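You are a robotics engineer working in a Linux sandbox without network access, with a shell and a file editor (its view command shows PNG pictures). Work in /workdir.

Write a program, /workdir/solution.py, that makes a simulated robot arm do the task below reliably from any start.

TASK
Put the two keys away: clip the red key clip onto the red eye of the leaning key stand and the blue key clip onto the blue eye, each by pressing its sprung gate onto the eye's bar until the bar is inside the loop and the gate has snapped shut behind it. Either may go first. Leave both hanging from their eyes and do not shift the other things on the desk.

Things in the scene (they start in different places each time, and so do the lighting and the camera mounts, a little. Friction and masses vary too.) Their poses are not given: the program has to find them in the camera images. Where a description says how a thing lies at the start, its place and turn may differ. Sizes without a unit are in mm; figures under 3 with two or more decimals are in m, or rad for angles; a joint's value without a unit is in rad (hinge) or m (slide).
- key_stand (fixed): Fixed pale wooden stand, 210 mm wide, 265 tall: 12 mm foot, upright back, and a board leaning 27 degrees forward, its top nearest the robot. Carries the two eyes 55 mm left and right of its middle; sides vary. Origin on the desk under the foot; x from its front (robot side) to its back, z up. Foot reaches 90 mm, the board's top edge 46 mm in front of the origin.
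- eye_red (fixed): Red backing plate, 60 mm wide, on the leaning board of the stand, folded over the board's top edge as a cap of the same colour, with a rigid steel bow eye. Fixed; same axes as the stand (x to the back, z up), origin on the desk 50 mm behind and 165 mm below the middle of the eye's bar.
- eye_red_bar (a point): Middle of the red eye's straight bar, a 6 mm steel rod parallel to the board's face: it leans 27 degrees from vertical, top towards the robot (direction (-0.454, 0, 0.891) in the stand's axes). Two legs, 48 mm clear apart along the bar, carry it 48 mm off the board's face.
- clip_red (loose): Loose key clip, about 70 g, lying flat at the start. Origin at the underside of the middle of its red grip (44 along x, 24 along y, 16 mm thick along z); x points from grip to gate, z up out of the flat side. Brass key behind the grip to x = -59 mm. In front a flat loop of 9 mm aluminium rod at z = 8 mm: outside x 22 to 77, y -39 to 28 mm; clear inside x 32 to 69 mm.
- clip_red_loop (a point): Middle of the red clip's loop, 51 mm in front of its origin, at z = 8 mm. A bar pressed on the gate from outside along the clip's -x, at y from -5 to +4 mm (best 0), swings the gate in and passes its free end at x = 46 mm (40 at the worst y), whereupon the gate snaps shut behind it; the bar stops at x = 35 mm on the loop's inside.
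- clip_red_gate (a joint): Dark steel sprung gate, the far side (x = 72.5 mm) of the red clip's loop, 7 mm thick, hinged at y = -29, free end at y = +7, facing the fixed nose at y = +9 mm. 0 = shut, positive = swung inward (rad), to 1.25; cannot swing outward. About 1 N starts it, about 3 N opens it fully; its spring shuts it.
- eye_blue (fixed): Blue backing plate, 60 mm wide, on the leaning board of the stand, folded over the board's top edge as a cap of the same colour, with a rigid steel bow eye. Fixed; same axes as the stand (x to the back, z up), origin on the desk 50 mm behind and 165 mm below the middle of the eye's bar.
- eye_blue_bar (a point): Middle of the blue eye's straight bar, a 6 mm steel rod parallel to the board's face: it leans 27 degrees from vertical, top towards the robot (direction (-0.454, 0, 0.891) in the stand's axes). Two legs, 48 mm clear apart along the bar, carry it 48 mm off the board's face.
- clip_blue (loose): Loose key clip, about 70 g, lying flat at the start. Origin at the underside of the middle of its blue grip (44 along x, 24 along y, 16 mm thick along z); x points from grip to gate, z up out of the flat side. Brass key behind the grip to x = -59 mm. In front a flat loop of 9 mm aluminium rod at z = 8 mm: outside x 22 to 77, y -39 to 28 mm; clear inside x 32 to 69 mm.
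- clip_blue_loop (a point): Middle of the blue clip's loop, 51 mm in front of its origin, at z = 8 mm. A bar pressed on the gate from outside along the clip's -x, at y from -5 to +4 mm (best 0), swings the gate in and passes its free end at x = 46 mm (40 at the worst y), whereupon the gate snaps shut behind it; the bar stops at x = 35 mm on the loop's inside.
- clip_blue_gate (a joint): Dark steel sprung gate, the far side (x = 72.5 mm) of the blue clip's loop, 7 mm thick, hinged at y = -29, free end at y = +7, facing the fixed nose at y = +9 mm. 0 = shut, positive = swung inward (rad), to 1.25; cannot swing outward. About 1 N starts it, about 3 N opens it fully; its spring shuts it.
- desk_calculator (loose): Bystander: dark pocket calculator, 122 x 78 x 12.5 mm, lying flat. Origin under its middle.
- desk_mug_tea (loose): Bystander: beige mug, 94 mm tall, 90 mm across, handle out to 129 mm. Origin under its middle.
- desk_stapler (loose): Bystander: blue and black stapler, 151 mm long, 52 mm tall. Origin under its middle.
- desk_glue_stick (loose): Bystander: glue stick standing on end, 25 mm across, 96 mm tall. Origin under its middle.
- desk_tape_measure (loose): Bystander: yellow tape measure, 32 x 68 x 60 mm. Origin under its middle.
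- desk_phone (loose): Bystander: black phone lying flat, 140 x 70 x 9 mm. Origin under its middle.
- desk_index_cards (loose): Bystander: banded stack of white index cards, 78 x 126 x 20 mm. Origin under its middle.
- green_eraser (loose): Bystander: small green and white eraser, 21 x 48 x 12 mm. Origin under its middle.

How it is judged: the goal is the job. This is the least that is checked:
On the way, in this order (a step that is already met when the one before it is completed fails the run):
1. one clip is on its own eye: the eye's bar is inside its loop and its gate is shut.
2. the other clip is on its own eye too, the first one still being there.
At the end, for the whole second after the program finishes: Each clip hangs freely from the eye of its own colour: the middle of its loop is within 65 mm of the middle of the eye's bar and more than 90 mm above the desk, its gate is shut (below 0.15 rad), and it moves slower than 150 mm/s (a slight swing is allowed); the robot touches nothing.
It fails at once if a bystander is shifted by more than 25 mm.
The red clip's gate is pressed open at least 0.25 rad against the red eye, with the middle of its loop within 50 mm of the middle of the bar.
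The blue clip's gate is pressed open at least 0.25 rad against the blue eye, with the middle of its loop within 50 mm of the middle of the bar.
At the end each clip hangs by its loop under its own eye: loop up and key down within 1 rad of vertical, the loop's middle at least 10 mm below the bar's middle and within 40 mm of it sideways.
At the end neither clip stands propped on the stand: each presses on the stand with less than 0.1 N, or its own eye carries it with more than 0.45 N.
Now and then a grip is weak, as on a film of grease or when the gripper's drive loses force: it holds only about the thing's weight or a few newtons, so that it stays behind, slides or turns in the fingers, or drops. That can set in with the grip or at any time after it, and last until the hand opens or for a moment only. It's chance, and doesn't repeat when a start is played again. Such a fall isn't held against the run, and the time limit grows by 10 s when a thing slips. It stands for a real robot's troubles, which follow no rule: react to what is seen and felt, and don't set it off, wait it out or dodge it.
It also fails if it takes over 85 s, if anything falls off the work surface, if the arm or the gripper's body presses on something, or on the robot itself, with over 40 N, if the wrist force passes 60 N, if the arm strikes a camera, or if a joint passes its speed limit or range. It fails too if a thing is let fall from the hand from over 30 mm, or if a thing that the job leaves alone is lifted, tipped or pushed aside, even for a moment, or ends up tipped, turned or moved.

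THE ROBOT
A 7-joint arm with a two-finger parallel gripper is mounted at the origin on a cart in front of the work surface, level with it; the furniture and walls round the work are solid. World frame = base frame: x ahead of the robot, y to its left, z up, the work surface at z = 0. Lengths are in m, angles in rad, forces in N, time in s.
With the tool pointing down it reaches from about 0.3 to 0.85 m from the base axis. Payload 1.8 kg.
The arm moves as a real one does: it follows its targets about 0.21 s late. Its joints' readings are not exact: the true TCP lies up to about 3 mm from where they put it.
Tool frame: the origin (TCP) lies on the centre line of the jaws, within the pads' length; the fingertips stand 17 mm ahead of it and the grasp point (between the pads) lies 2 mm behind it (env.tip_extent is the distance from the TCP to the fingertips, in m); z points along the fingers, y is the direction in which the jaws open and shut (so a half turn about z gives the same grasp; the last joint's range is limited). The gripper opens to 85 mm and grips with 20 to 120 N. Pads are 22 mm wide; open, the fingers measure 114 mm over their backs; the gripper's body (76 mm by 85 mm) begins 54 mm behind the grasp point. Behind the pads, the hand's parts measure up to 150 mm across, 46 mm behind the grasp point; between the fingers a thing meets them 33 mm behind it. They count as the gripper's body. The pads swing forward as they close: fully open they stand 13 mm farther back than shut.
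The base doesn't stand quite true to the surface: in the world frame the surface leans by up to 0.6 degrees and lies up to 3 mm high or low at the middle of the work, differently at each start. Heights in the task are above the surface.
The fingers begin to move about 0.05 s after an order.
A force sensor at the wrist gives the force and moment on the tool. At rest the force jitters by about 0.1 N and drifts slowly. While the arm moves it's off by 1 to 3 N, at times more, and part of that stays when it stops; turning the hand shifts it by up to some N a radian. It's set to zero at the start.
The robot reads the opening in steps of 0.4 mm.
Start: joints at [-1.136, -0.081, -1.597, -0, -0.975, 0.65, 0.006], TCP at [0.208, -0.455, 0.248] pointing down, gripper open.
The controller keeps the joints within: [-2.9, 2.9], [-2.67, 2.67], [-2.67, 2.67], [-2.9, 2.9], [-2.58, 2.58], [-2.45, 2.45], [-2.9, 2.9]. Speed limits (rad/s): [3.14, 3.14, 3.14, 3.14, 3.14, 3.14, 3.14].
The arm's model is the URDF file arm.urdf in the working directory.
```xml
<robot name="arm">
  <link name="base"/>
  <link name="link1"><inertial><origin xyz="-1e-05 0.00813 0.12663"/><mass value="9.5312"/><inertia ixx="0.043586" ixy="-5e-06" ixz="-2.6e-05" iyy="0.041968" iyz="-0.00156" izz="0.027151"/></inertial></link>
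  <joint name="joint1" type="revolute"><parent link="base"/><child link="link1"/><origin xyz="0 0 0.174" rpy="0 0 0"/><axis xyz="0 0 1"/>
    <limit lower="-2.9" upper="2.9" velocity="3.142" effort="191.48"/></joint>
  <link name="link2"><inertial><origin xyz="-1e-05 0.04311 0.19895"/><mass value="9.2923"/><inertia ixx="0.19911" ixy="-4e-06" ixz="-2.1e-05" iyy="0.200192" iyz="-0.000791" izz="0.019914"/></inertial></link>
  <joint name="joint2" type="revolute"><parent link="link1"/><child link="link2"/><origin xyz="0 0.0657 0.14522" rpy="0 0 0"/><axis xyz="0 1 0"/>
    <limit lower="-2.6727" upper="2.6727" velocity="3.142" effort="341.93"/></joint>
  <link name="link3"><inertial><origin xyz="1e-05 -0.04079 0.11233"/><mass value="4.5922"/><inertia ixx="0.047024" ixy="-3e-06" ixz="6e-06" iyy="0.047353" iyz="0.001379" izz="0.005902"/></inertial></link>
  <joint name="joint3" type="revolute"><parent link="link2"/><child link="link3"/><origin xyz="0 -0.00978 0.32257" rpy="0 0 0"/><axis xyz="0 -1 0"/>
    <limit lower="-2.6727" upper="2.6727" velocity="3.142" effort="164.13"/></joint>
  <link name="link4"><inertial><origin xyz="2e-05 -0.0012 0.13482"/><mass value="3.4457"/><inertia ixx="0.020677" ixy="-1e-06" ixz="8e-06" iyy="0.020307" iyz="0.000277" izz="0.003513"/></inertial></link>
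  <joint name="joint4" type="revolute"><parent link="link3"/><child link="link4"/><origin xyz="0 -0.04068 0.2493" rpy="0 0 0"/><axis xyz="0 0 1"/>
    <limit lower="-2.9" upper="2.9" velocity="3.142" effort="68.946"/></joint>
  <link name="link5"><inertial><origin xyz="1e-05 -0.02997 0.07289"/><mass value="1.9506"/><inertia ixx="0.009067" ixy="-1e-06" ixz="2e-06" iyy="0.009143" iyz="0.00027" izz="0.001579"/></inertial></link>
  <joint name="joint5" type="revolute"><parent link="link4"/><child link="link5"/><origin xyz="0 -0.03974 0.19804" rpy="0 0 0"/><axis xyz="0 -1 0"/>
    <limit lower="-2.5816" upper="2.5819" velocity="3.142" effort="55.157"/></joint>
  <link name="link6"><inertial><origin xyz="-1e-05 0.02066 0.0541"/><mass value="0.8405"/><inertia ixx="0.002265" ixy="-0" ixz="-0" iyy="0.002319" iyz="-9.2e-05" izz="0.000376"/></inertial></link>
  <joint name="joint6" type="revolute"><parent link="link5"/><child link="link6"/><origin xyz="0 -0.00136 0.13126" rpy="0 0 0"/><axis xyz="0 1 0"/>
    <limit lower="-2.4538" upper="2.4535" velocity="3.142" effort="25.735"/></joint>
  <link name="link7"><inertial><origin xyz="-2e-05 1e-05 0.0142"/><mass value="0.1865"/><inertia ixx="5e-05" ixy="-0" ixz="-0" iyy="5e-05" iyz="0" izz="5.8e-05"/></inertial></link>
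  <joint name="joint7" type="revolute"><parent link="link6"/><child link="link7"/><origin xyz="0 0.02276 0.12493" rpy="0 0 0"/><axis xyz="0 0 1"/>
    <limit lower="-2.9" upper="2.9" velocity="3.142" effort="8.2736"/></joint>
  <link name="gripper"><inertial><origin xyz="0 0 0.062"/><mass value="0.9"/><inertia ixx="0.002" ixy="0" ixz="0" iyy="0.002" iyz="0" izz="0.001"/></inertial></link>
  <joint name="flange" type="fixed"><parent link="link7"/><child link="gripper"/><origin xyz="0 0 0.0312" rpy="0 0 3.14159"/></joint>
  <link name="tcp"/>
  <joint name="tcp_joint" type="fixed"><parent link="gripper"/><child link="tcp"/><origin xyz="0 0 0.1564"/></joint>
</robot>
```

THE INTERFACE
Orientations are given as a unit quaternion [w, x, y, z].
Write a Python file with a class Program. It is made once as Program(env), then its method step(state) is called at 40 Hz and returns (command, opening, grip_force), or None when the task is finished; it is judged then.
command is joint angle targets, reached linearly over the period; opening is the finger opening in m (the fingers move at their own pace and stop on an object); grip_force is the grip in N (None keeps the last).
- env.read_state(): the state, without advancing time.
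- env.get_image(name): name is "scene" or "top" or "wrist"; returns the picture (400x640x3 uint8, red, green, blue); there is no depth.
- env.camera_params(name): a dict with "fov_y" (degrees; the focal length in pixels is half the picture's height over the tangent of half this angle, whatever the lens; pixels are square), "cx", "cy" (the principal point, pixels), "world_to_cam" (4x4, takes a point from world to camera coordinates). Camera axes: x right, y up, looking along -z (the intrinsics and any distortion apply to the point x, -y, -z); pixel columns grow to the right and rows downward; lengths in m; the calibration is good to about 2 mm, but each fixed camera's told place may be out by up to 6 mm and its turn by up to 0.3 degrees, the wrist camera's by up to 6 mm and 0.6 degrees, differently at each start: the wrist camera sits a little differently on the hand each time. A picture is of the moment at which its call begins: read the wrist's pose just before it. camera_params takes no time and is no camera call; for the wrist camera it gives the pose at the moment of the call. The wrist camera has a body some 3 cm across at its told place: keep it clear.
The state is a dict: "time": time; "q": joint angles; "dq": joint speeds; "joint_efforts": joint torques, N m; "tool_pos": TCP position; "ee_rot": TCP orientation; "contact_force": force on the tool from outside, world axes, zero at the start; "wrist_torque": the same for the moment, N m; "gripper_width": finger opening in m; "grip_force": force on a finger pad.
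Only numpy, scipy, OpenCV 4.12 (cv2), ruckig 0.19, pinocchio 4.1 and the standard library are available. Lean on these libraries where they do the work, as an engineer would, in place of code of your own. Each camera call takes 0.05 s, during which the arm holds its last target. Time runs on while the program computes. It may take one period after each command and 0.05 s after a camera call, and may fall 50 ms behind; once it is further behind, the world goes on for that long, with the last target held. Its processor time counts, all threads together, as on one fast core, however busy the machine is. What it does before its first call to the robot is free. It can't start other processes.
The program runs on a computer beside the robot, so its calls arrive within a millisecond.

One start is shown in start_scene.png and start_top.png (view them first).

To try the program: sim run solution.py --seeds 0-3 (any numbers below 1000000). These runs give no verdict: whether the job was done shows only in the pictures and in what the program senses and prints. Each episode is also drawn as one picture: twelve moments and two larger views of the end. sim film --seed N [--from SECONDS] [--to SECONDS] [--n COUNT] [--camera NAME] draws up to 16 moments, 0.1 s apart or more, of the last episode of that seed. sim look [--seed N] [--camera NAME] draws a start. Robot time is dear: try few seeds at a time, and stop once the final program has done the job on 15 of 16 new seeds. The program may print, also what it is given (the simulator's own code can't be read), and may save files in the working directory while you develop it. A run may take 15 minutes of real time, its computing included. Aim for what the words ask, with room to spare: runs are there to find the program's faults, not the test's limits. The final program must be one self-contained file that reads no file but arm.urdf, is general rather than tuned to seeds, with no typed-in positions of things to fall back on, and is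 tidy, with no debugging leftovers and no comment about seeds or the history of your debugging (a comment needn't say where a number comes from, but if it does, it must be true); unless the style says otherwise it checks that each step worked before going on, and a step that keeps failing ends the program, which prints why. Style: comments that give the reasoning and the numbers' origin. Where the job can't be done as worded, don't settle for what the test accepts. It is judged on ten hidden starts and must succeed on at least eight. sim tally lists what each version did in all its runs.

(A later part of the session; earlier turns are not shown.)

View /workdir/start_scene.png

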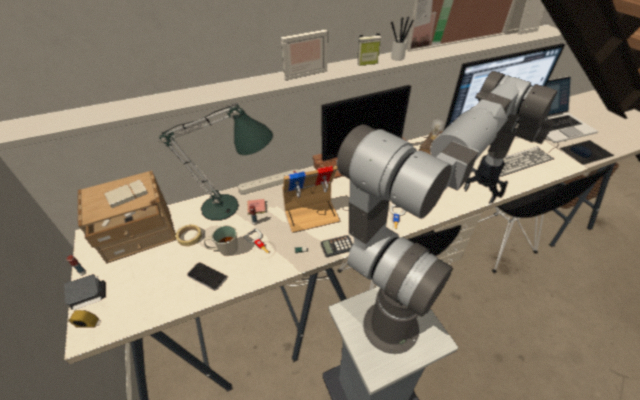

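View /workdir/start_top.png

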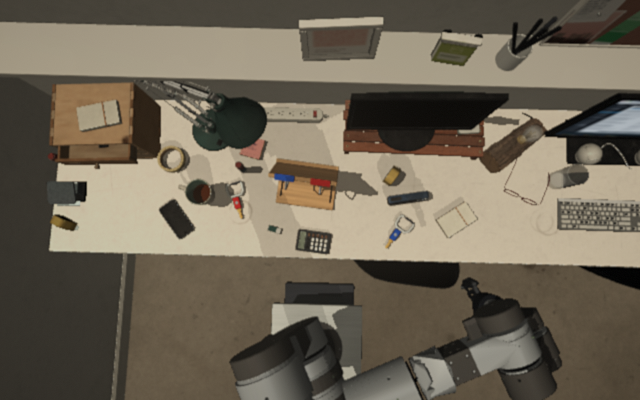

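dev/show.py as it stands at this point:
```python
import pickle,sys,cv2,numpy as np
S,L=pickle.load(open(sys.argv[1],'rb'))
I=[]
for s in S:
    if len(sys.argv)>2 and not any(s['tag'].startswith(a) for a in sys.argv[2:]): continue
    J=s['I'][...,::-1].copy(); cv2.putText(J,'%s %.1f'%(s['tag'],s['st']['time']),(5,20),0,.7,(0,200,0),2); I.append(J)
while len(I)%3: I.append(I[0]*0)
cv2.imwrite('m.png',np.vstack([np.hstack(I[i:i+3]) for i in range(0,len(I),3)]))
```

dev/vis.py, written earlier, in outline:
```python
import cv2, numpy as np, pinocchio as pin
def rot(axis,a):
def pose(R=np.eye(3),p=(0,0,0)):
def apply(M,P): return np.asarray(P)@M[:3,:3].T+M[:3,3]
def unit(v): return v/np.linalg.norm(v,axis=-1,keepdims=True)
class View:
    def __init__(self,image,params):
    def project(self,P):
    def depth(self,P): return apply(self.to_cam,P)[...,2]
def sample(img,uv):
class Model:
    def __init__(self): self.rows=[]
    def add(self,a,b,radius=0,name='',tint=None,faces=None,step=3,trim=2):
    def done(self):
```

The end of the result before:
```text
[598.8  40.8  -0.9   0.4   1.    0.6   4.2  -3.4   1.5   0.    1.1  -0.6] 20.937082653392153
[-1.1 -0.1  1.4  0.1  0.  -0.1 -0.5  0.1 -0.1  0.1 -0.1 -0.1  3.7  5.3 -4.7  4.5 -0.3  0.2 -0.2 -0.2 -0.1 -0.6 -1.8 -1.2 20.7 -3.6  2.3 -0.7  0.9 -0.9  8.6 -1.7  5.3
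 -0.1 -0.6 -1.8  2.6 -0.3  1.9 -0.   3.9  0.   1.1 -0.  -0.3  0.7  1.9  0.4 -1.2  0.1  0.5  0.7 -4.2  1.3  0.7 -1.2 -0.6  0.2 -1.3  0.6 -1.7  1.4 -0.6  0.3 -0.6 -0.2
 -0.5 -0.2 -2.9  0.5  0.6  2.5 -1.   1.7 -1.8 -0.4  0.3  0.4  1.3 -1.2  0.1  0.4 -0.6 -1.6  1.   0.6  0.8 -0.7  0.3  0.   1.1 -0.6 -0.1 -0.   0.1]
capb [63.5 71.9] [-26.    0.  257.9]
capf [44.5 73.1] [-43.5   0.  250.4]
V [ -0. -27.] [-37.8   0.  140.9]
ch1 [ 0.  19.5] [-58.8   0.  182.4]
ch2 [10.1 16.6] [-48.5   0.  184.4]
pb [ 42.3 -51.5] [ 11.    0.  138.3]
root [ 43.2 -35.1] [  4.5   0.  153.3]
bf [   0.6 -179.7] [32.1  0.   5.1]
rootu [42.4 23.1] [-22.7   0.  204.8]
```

```bash
cd /workdir; cat dev/core.py - > dev/p2.py <<'E'
class Program(Base):
    out='d/p2.pkl'
    def run(s):
        def down(x,y,z,h,pt=0): return pose(rot('z',h)@rot('y',-pt)@FLIP,(x,y,z))
        yaw=np.radians(20.94); c=np.array([.5988,.0408,0]); R=rot('z',yaw)
        def sp(x,y,z,pt,h=0): return down(*(c+R@[x,y,z]),yaw+h,pt)
        yield from s.move(down(.33,-.25,.26,-.1,.2),-1)
        for tag,a in dict(a=(-.13,0,.26,.47),b=(-.11,0,.22,.47),c=(-.13,0,.20,.7,.15),d=(-.15,-.04,.2,1.,.45),e=(-.1,-.13,.2,.9,.9),f=(-.10,-.19,.2,.9,1.3),g=(-.15,-.1,.2,.8,.6),h=(-.15,0,.22,.47),i=(-.1,.15,.22,.6,-.9)).items():
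            yield from s.move(sp(*a),-1.6); yield from s.wait(.6); s.shot(tag)
E
sim run dev/p2.py --seeds 1; python3 dev/show.py d/p2.pkl
```

View /workdir/m.png

```text
seed 1: ran (33.62 s)
  peaks (forces smoothed over 0.04 s; joint_speed as a share of its limit): {'wrist_N': 1.34, 'joint_speed': 0.45}
seed 1 drawn, picture: /workdir/pics/film_3_1.png
1 run
```

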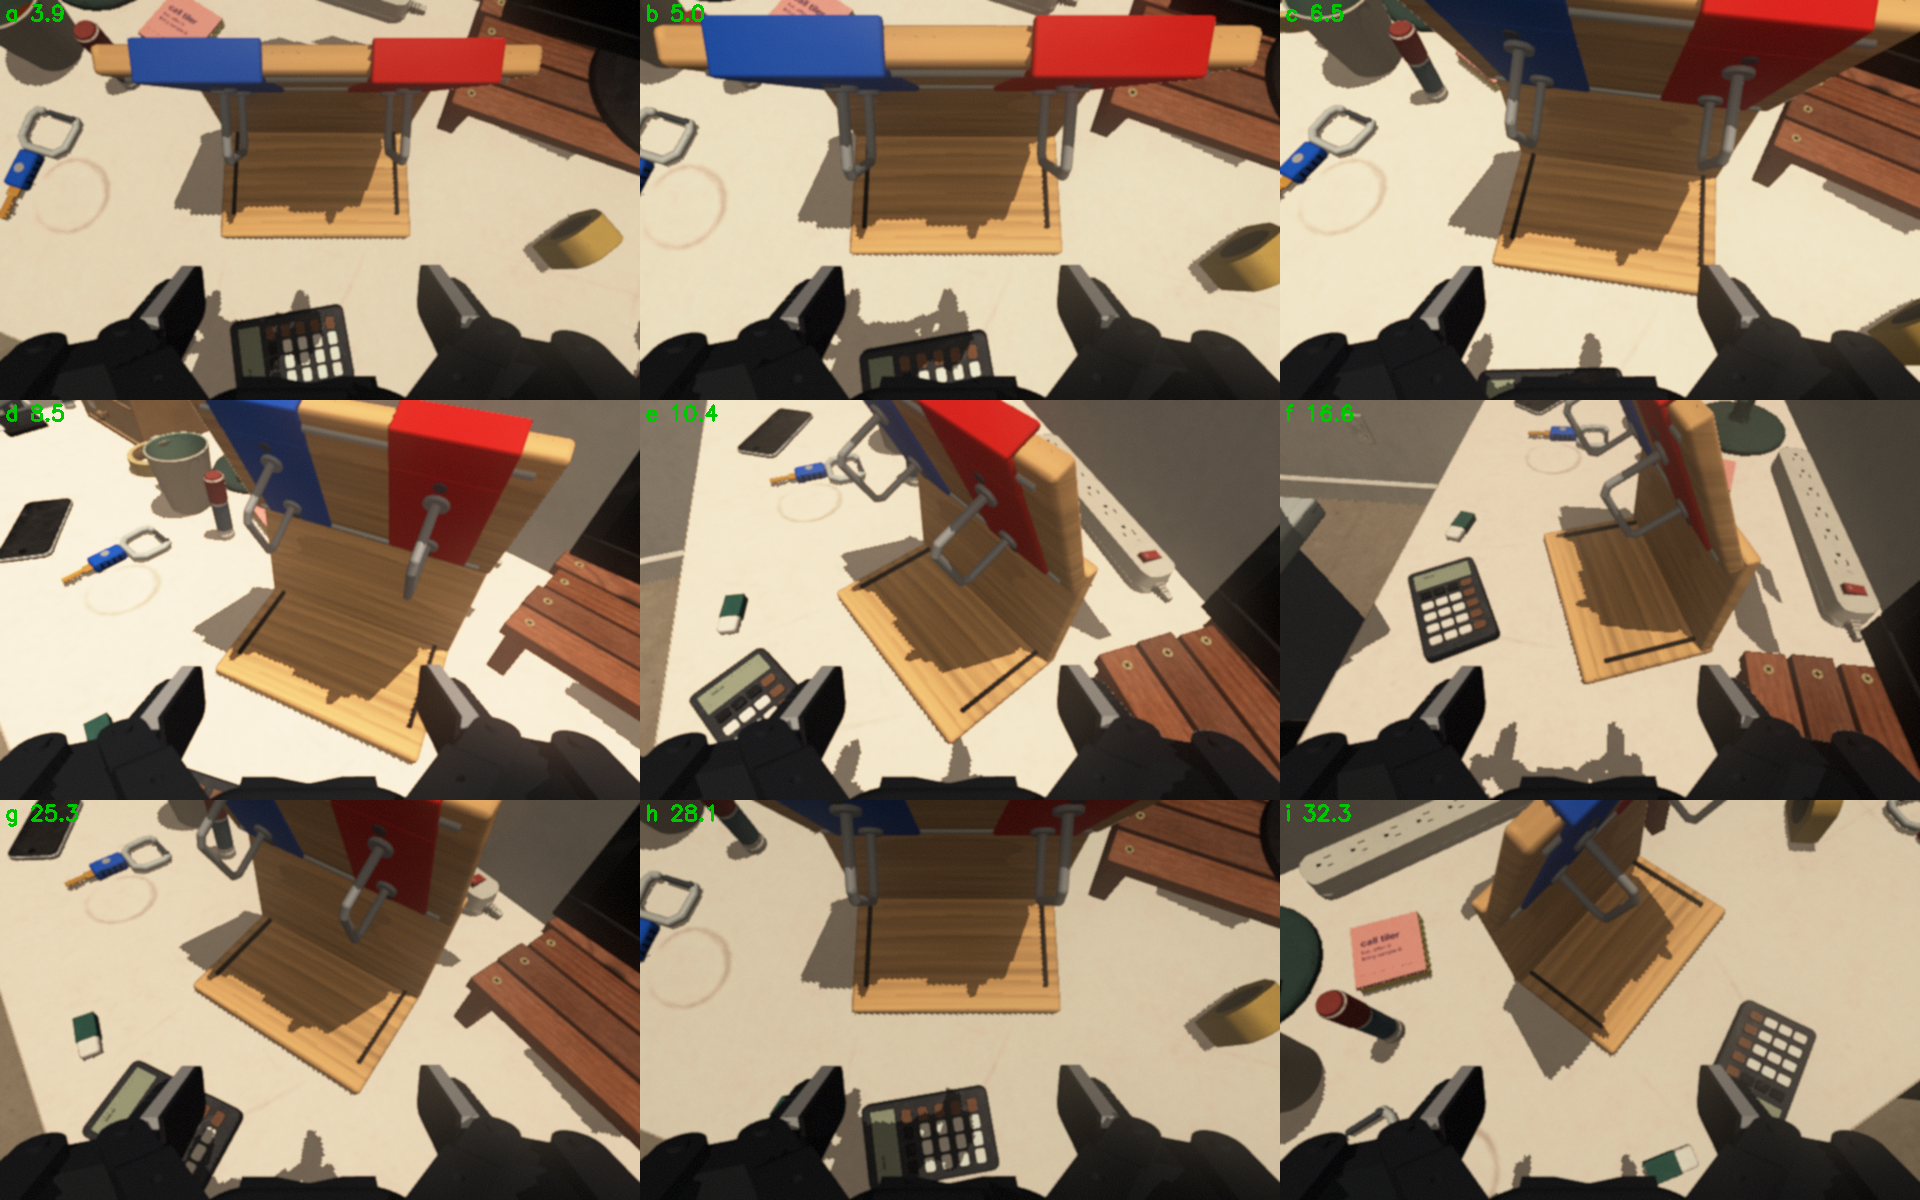

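```bash
cd /workdir; cat > dev/a6.py <<'E'
import sys; sys.path.insert(0,'dev')
from vis import *; import pickle
from scipy.spatial.transform import Rotation as Rot
S,L=pickle.load(open('d/p2.pkl','rb')); D={s['tag']:s for s in S}
def hand(s): return pose(Rot.from_quat(s['st']['ee_rot'],scalar_first=True).as_matrix(),s['st']['tool_pos'])
B=pose(rot('y',-np.radians(27)),(-.05,0,.165)); M=pose(rot('z',np.radians(20.94)),(.5988,.0408,-.0009))@B
out=[]
for t,y in(('e',-55),('f',-55),('e',55),('i',55)):
    v=View(D[t]['I'],D[t]['p']); H=hand(D[t]); E=H@pose(p=np.array([4.2,-3.4,1.5])*MM)@inv(H)
    w=np.arange(-20,70,.2); u=np.arange(90,-70,-.2)
    P=np.stack(np.broadcast_arrays(w[None],y,u[:,None]),-1)*MM
    J=sample(D[t]['I'][...,::-1].copy(),v.project(apply(E@M,P))); J=(255*(J/255.)**.6).astype('u1')
    J[::50,::5]=(0,255,0); J[::5,::50]=(0,255,0); J[450]=J[:,100]=(0,0,255); out.append(J)
cv2.imwrite('m.png',np.hstack(out))
E
python3 dev/a6.py
```

View /workdir/m.png

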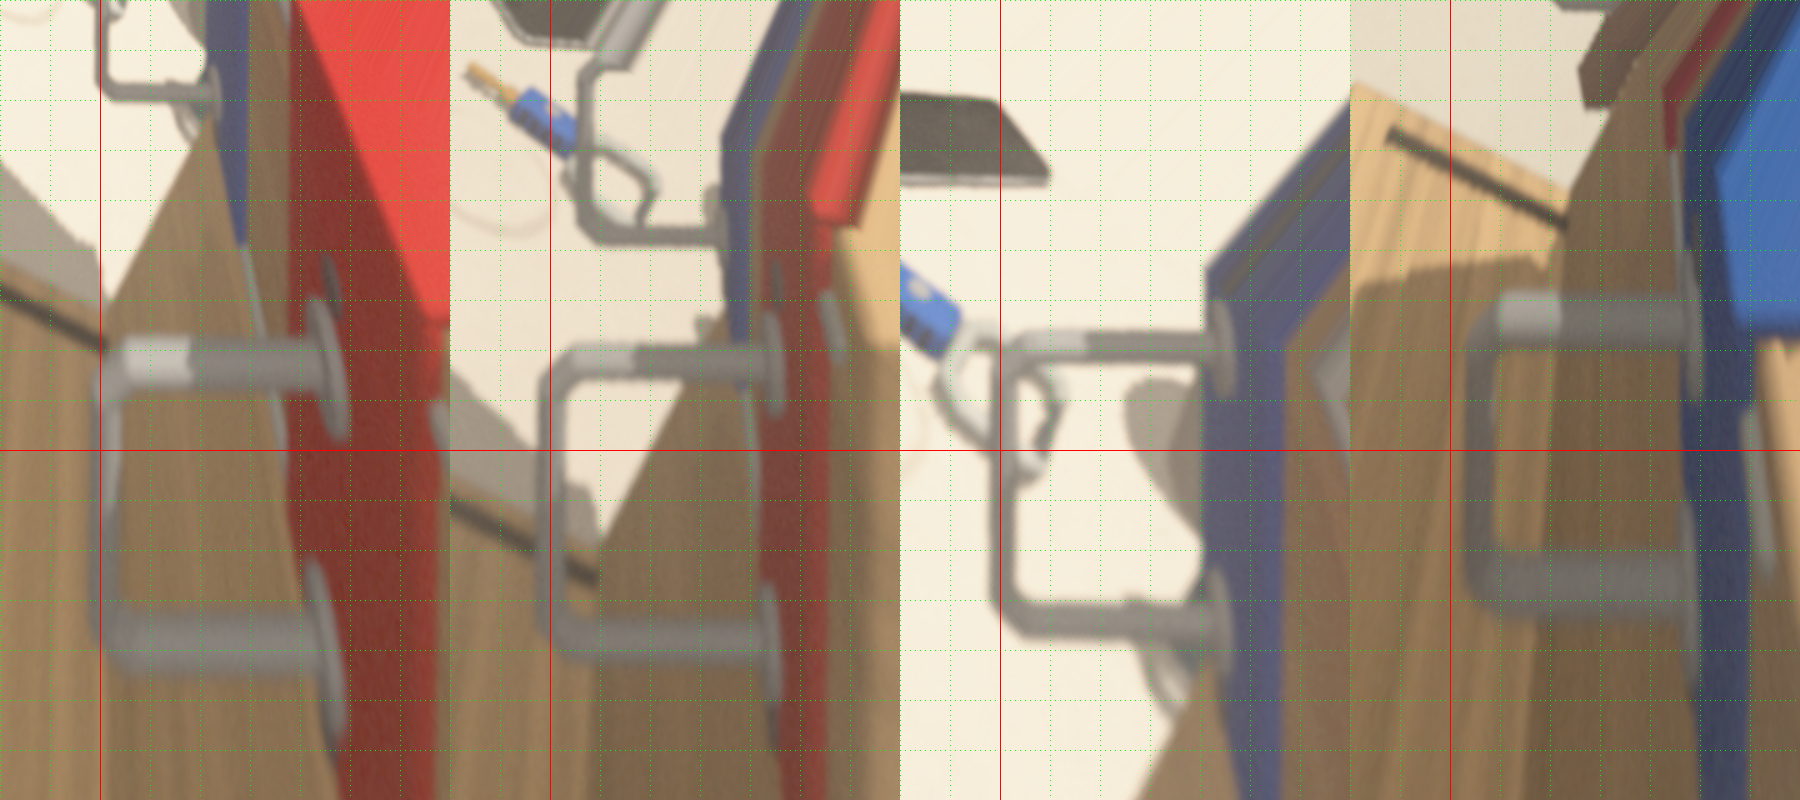

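```bash
cd /workdir; cat > dev/cal_stand.py <<'E'
import sys; sys.path.insert(0,'dev')
from vis import *; import pickle
from scipy.optimize import least_squares
from scipy.spatial.transform import Rotation as Rot
np.set_printoptions(precision=2,suppress=True,linewidth=170)
S,L=pickle.load(open('d/p2.pkl','rb'))
def hand(s): return pose(Rot.from_quat(s['st']['ee_rot'],scalar_first=True).as_matrix(),s['st']['tool_pos'])
V=[View(s['I'],s['p']) for s in S]; HH=[hand(s) for s in S]
B=pose(rot('y',-np.radians(27)),(-.05,0,.165))
g0=np.array([5,81,45,64,45,-44,30,27.])
def model(g,tag):
    c,cu,cf,cb,pw,pb,hw,lu=g; m=Model()
    def add(a,b,r,n):
        a,b=np.array(a,float),np.array(b,float)
        for s in np.linspace(.1,.9,n) if n>1 else [.5]: m.rows.append(((a+s*(b-a))*MM,unit(b-a),r*MM,''))
    for y in(55,-55):
        if tag not in 'abh': add((0,y,-lu+c),(0,y,lu-c),3,10)
        for s in(1,-1):
            if s>0 or tag not in 'a': add((c,y,s*lu),(38,y,s*lu),3,10)
            add((0,y,s*(lu-c)),(c,y,s*lu),3,1)
            if tag in 'abde':add((cf,y+s*hw,cu),(cb,y+s*hw,cu),0,6)
            if tag in 'cdegh':add((pw,y+s*hw,pb),(pw,y+s*hw,70),0,15)
        if tag in 'abcdeg': add((cf,y-hw,cu),(cf,y+hw,cu),0,12)
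        if tag in 'abe': add((cb,y-hw,cu),(cb,y+hw,cu),0,12)
        if tag in 'cdegh': add((pw,y-hw,pb),(pw,y+hw,pb),0,12)
    return m.done()
N=len(S)
def Ms(x):
    M=pose(rot('z',x[3]*.01)@pin.exp3(np.r_[x[4:6],0]*.01),x[:3]*MM)@B; o=[]
    for H,e in zip(HH,x[20:].reshape(-1,6)):
        E=H@pose(pin.exp3((x[9:12]+e[3:])*.01),(x[6:9]+e[:3])*MM)@inv(H); o.append(E@M)
    return o
x=np.r_[602.3,42.1,-7,36.5,0,0,4.2,-3.4,1.5,0,0,0,g0,np.zeros(6*N)]
for it,reach in enumerate((14,12,10,8,6,4,3,3,3)):
    obs=[measure(v,model(x[12:20],s['tag']),M,reach) for v,M,s in zip(V,Ms(x),S)]
    def res(x):
        r=[(((v.project(apply(M,model(x[12:20],s['tag']).p))-o[0])*o[1]).sum(1))[o[2]] for v,M,o,s in zip(V,Ms(x),obs,S)]
        return np.r_[np.concatenate(r),(x[12:20]-g0)*(5 if it<3 else .3),(x[20:].reshape(-1,6)*[1,1,1,4,4,4]).ravel(),x[4:6],x[6:9]*.1,x[9:12]*.5]
    o=least_squares(res,x,loss='soft_l1' if it<4 else 'cauchy',f_scale=reach/4,max_nfev=8); x=o.x; print(np.median(abs(o.fun)))
print(x[:12],x[12:20],x[20:].reshape(-1,6),sep='\n')
out=[]
for s,v,M,o in zip(S,V,Ms(x),obs):
    J=cv2.resize(s['I'][:200,60:560,::-1],None,fx=1.8,fy=1.8);J=(255*(J/255.)**.7).astype('u1')
    for u,k in zip(v.project(apply(M,model(x[12:20],s['tag']).p)),o[2]): cv2.circle(J,tuple(((u-[60,0]+.5)*1.8).astype(int)),1,(0,255,0) if k else (255,0,255),-1)
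    out.append(J)
cv2.imwrite('m.png',np.vstack([np.hstack(out[i:i+2]) for i in(0,2,4,6)]))
E
python3 dev/cal_stand.py
```

View /workdir/m.png

```text
0.5155120297512883
0.4142332116131422
0.39342231306388104
0.30151473700288206
0.24968449192636674
0.19130069615898498
0.17143023207580305
0.16839633407389154
0.16695899352006882
[605.19  38.04   3.6   36.99   0.05   0.82  -2.45  -7.39   4.68   0.16  -0.12   0.27]
[  5.34  75.57  44.67  66.04  45.34 -51.97  30.    27.06]
[[-2.86  0.21  0.42 -0.03 -0.05  0.1 ]
 [-2.42  0.44  0.3  -0.04  0.08 -0.02]
 [-0.05 -0.95 -0.06 -0.   -0.62 -0.06]
 [ 0.45 -0.28  0.44  0.1   0.05 -0.43]
 [-0.29  0.26 -0.22  0.1  -0.06 -0.06]
 [-0.77  0.24 -0.06 -0.03  0.05  0.06]
 [ 0.37 -0.86  0.01 -0.    0.02 -0.05]
 [ 0.14 -0.35 -0.38 -0.02 -1.22  0.07]
 [ 1.59  0.3  -0.29 -1.27 -0.    0.05]]
```

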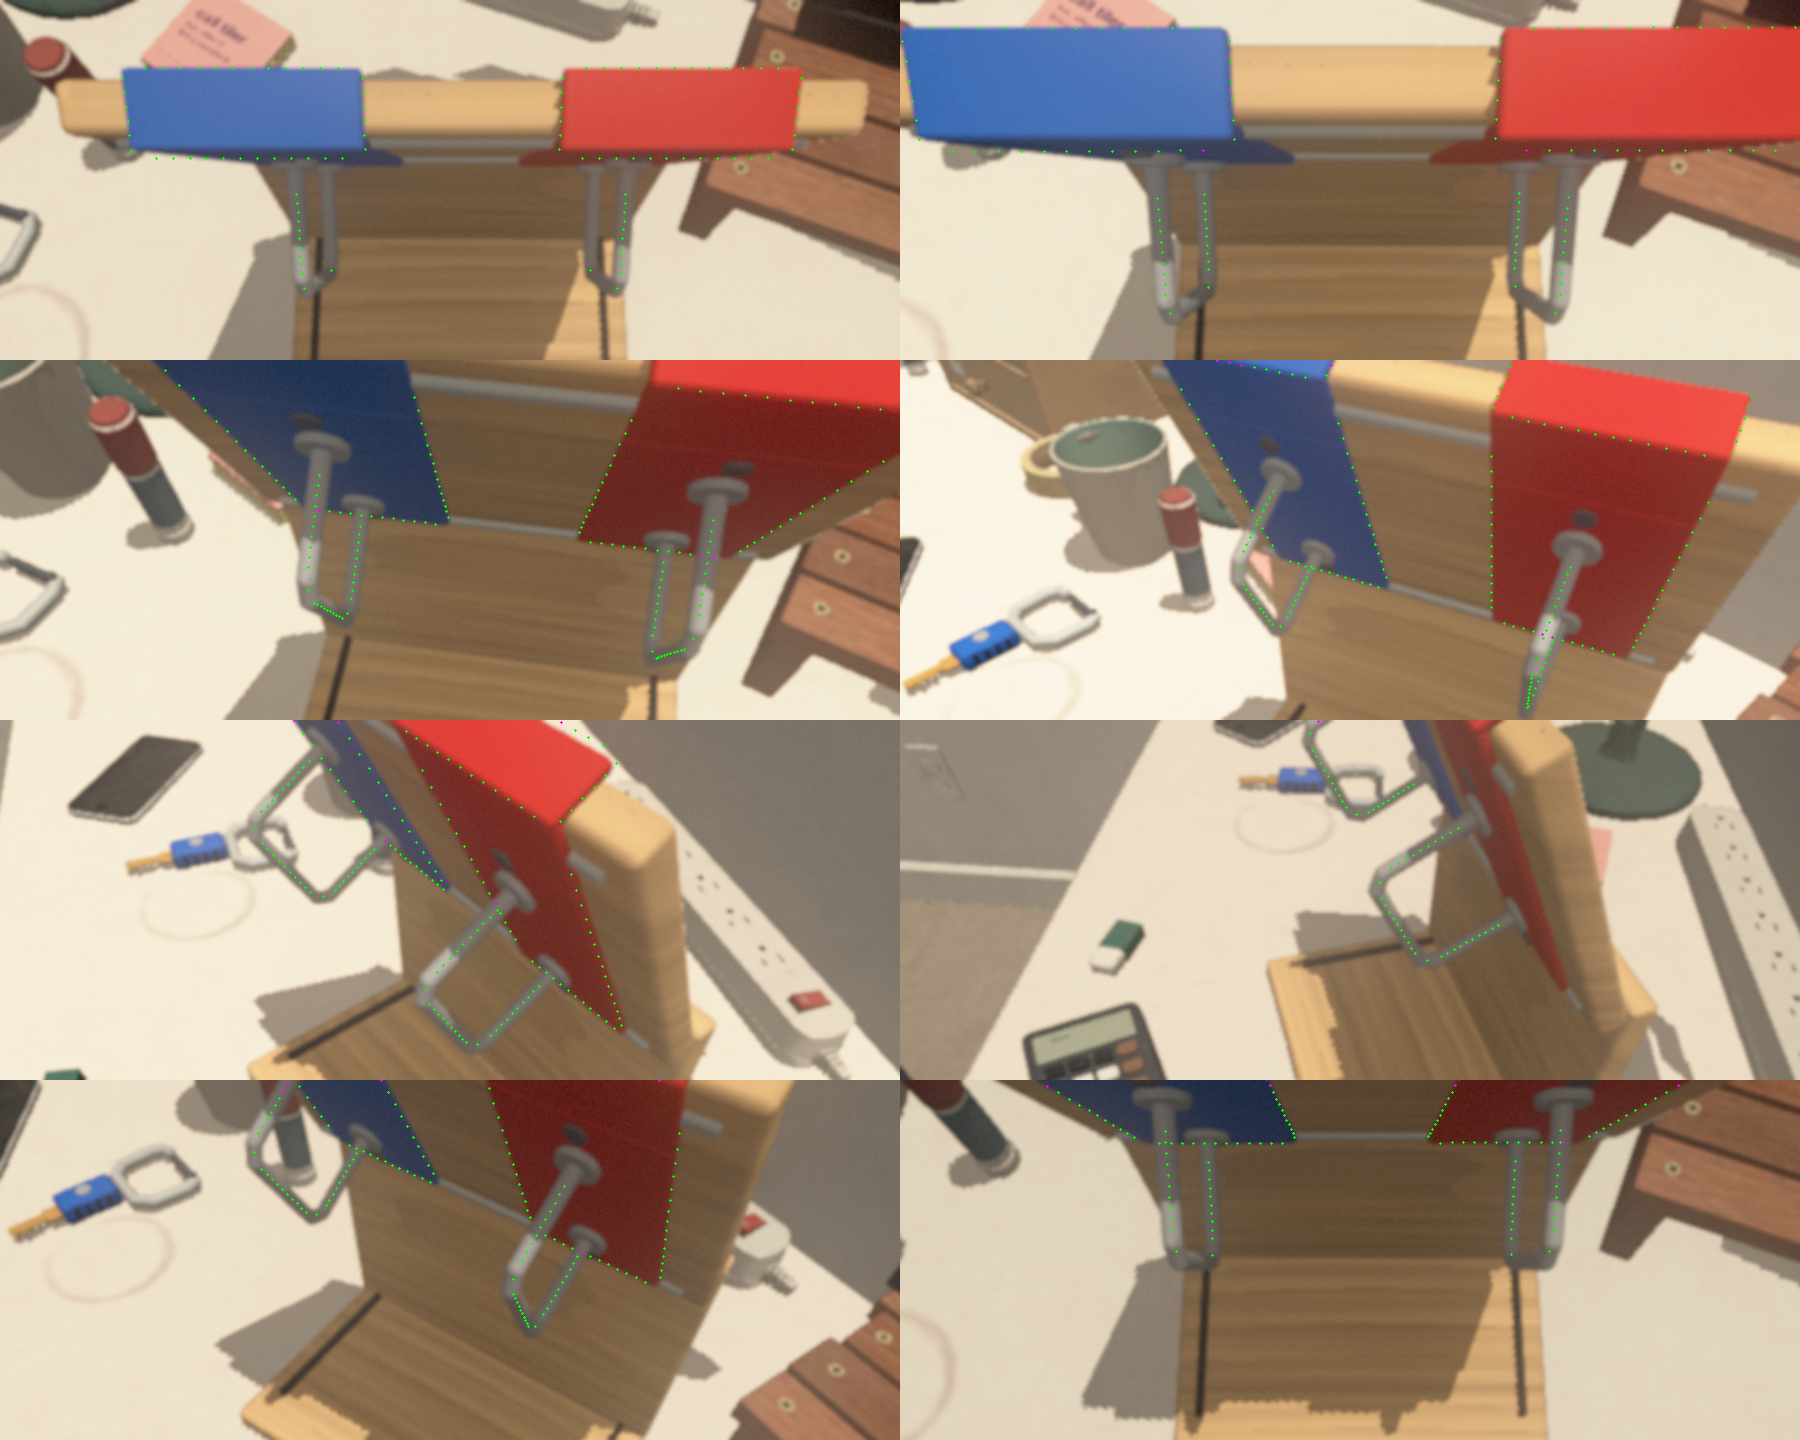

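```bash
cd /workdir; sed -i 's/^g0=.*/g0=np.array([5,75.5,45,63.5,45,-52,30,27.])/; s/^x=np.r_\[602.3.*/x=np.r_[605.2,38,3.6,37,0,.8,-2.4,-7.4,4.7,0,0,0,g0,np.zeros(6*N)]/; s/enumerate((14,12,10,8,/enumerate((6,6,5,5,/' dev/cal_stand.py; python3 dev/cal_stand.py
```

View /workdir/m.png

```text
0.24686477272339746
0.24943954036197047
0.24413847827262994
0.23025663062389046
0.21450236888926905
0.1676998712736947
0.1563975482968838
0.15375890970844425
0.15585303522259747
[605.11  38.04   3.94  36.95   0.02   0.84  -2.8   -7.28   4.97   0.19  -0.11   0.29]
[  5.28  75.58  44.67  64.04  45.35 -52.    30.    27.07]
[[-0.69  0.23  0.49 -0.02 -0.05  0.09]
 [-0.26  0.31  0.3  -0.09  0.04  0.09]
 [ 0.02 -0.93 -0.03  0.   -0.58 -0.09]
 [ 0.47 -0.24  0.35  0.11  0.05 -0.45]
 [-0.29  0.28 -0.22  0.11 -0.04 -0.08]
 [-0.79  0.24 -0.09 -0.02  0.06  0.05]
 [ 0.43 -0.84 -0.02 -0.    0.03 -0.07]
 [ 0.29 -0.33 -0.3  -0.02 -1.19  0.04]
 [ 1.79  0.31 -0.29 -1.23 -0.    0.04]]
```

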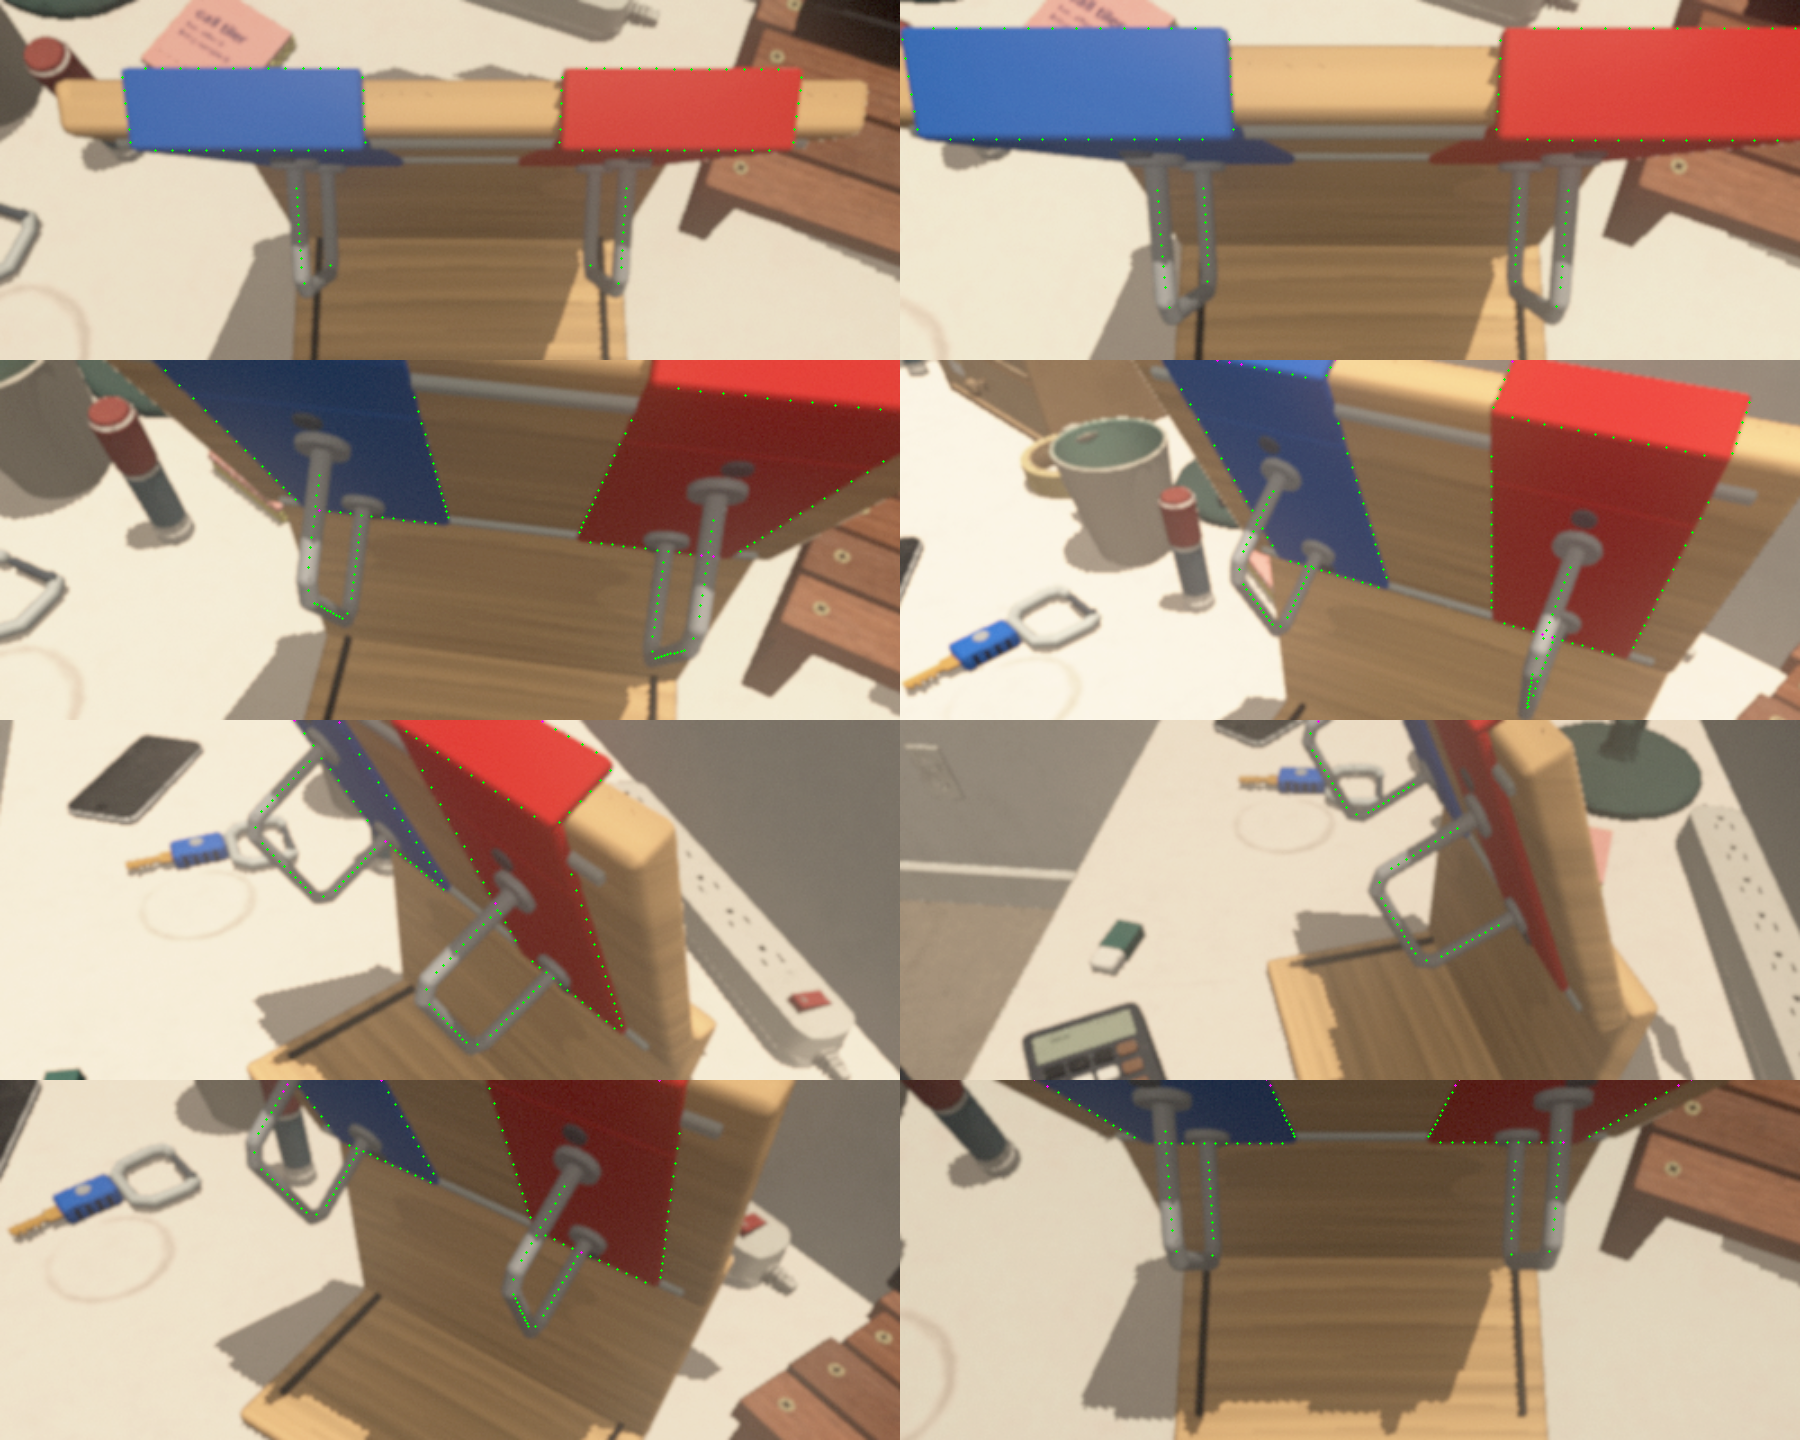

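```bash
cd /workdir; for k in -0.04 -0.02 0 0.02; do sed "s/^V=\[View/K1=$k\ndef _p(self,P):\n    c=apply(self.to_cam,P); x=c[...,:2]\/c[...,2:]; return self.principal+self.focal*x*(1+K1*(x*x).sum(-1,keepdims=True))\nView.project=_p\nV=[View/" dev/cal_stand.py | sed 's/print(np.median(abs(o.fun)))/c=o.cost/; s/^out=\[\]/print(K1,c);sys.exit()/' > dev/t$k.py; python3 dev/t$k.py > d/o$k.txt & done; wait; cat d/o*.txt; rm dev/t*.py d/o*.txt
```

```text
[604.73  38.21   2.68  36.77  -0.06   1.05  -2.36  -6.62   3.59   0.36   0.47   0.17]
[  5.3   76.35  44.66  64.07  45.39 -52.35  30.06  27.23]
[[-0.87  0.31  0.77 -0.04 -0.04  0.09]
 [-0.19  0.3   0.35 -0.1   0.07  0.11]
 [ 0.23 -0.87 -0.15 -0.01 -0.93 -0.11]
 [ 0.26 -0.08  0.44  0.17  0.04 -0.49]
 [-0.59  0.24 -0.02  0.18 -0.03 -0.12]
 [-1.27  0.06  0.03 -0.01  0.04  0.04]
 [ 0.2  -0.86 -0.11  0.01 -0.   -0.04]
 [ 0.45 -0.24 -0.56 -0.02 -1.45  0.04]
 [ 1.81  0.21 -0.65 -1.33  0.01  0.03]]
-0.02 87.5114151368125
[604.7   37.87   1.79  36.68  -0.08   1.24  -2.08  -6.69   2.73   0.42   0.97   0.11]
[  5.3   77.21  44.58  64.05  45.42 -52.64  30.11  27.39]
[[-1.06  0.25  0.77 -0.05 -0.04  0.09]
 [-0.19  0.2   0.12 -0.1   0.09  0.14]
 [ 0.36 -0.93 -0.49 -0.02 -1.24 -0.13]
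 [ 0.09  0.06  0.4   0.31  0.02 -0.56]
 [-0.64  0.27  0.2   0.32 -0.01 -0.15]
 [-1.34  0.04  0.2  -0.    0.03  0.04]
 [ 0.13 -1.01 -0.33  0.02 -0.03 -0.02]
 [ 0.75 -0.27 -1.34 -0.02 -1.88  0.04]
 [ 1.34  0.19 -2.31 -1.44  0.01  0.03]]
-0.04 99.63945195722445
[605.3   37.95   5.08  37.03   0.14   0.65  -3.14  -7.7    6.34   0.06  -0.66   0.32]
[  5.26  74.86  44.7   64.01  45.34 -51.74  29.96  26.91]
[[-0.47  0.14  0.23 -0.   -0.04  0.06]
 [-0.25  0.3   0.22 -0.06  0.02  0.05]
 [-0.14 -1.01  0.02  0.01 -0.25 -0.09]
 [ 0.6  -0.33  0.19  0.1   0.11 -0.41]
 [-0.03  0.38 -0.48  0.04 -0.04 -0.04]
 [-0.43  0.52 -0.23 -0.02  0.07  0.06]
 [ 0.65 -0.75  0.06 -0.    0.06 -0.09]
 [ 0.02 -0.44 -0.   -0.02 -0.81  0.05]
 [ 1.81  0.3  -0.08 -1.12 -0.01  0.06]]
0.02 97.1215519892661
[605.12  38.07   3.93  36.94   0.03   0.82  -2.79  -7.27   4.95   0.19  -0.1    0.28]
[  5.28  75.57  44.7   64.07  45.35 -52.02  30.    27.06]
[[-0.71  0.22  0.49 -0.02 -0.05  0.09]
 [-0.28  0.31  0.31 -0.09  0.04  0.09]
 [ 0.04 -0.93 -0.04  0.   -0.6  -0.09]
 [ 0.46 -0.24  0.36  0.11  0.05 -0.45]
 [-0.3   0.27 -0.22  0.09 -0.04 -0.08]
 [-0.79  0.24 -0.09 -0.02  0.05  0.05]
 [ 0.43 -0.83 -0.01  0.    0.03 -0.07]
 [ 0.31 -0.33 -0.32 -0.02 -1.22  0.04]
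 [ 1.79  0.31 -0.29 -1.22 -0.    0.04]]
0 87.82831051255845
```

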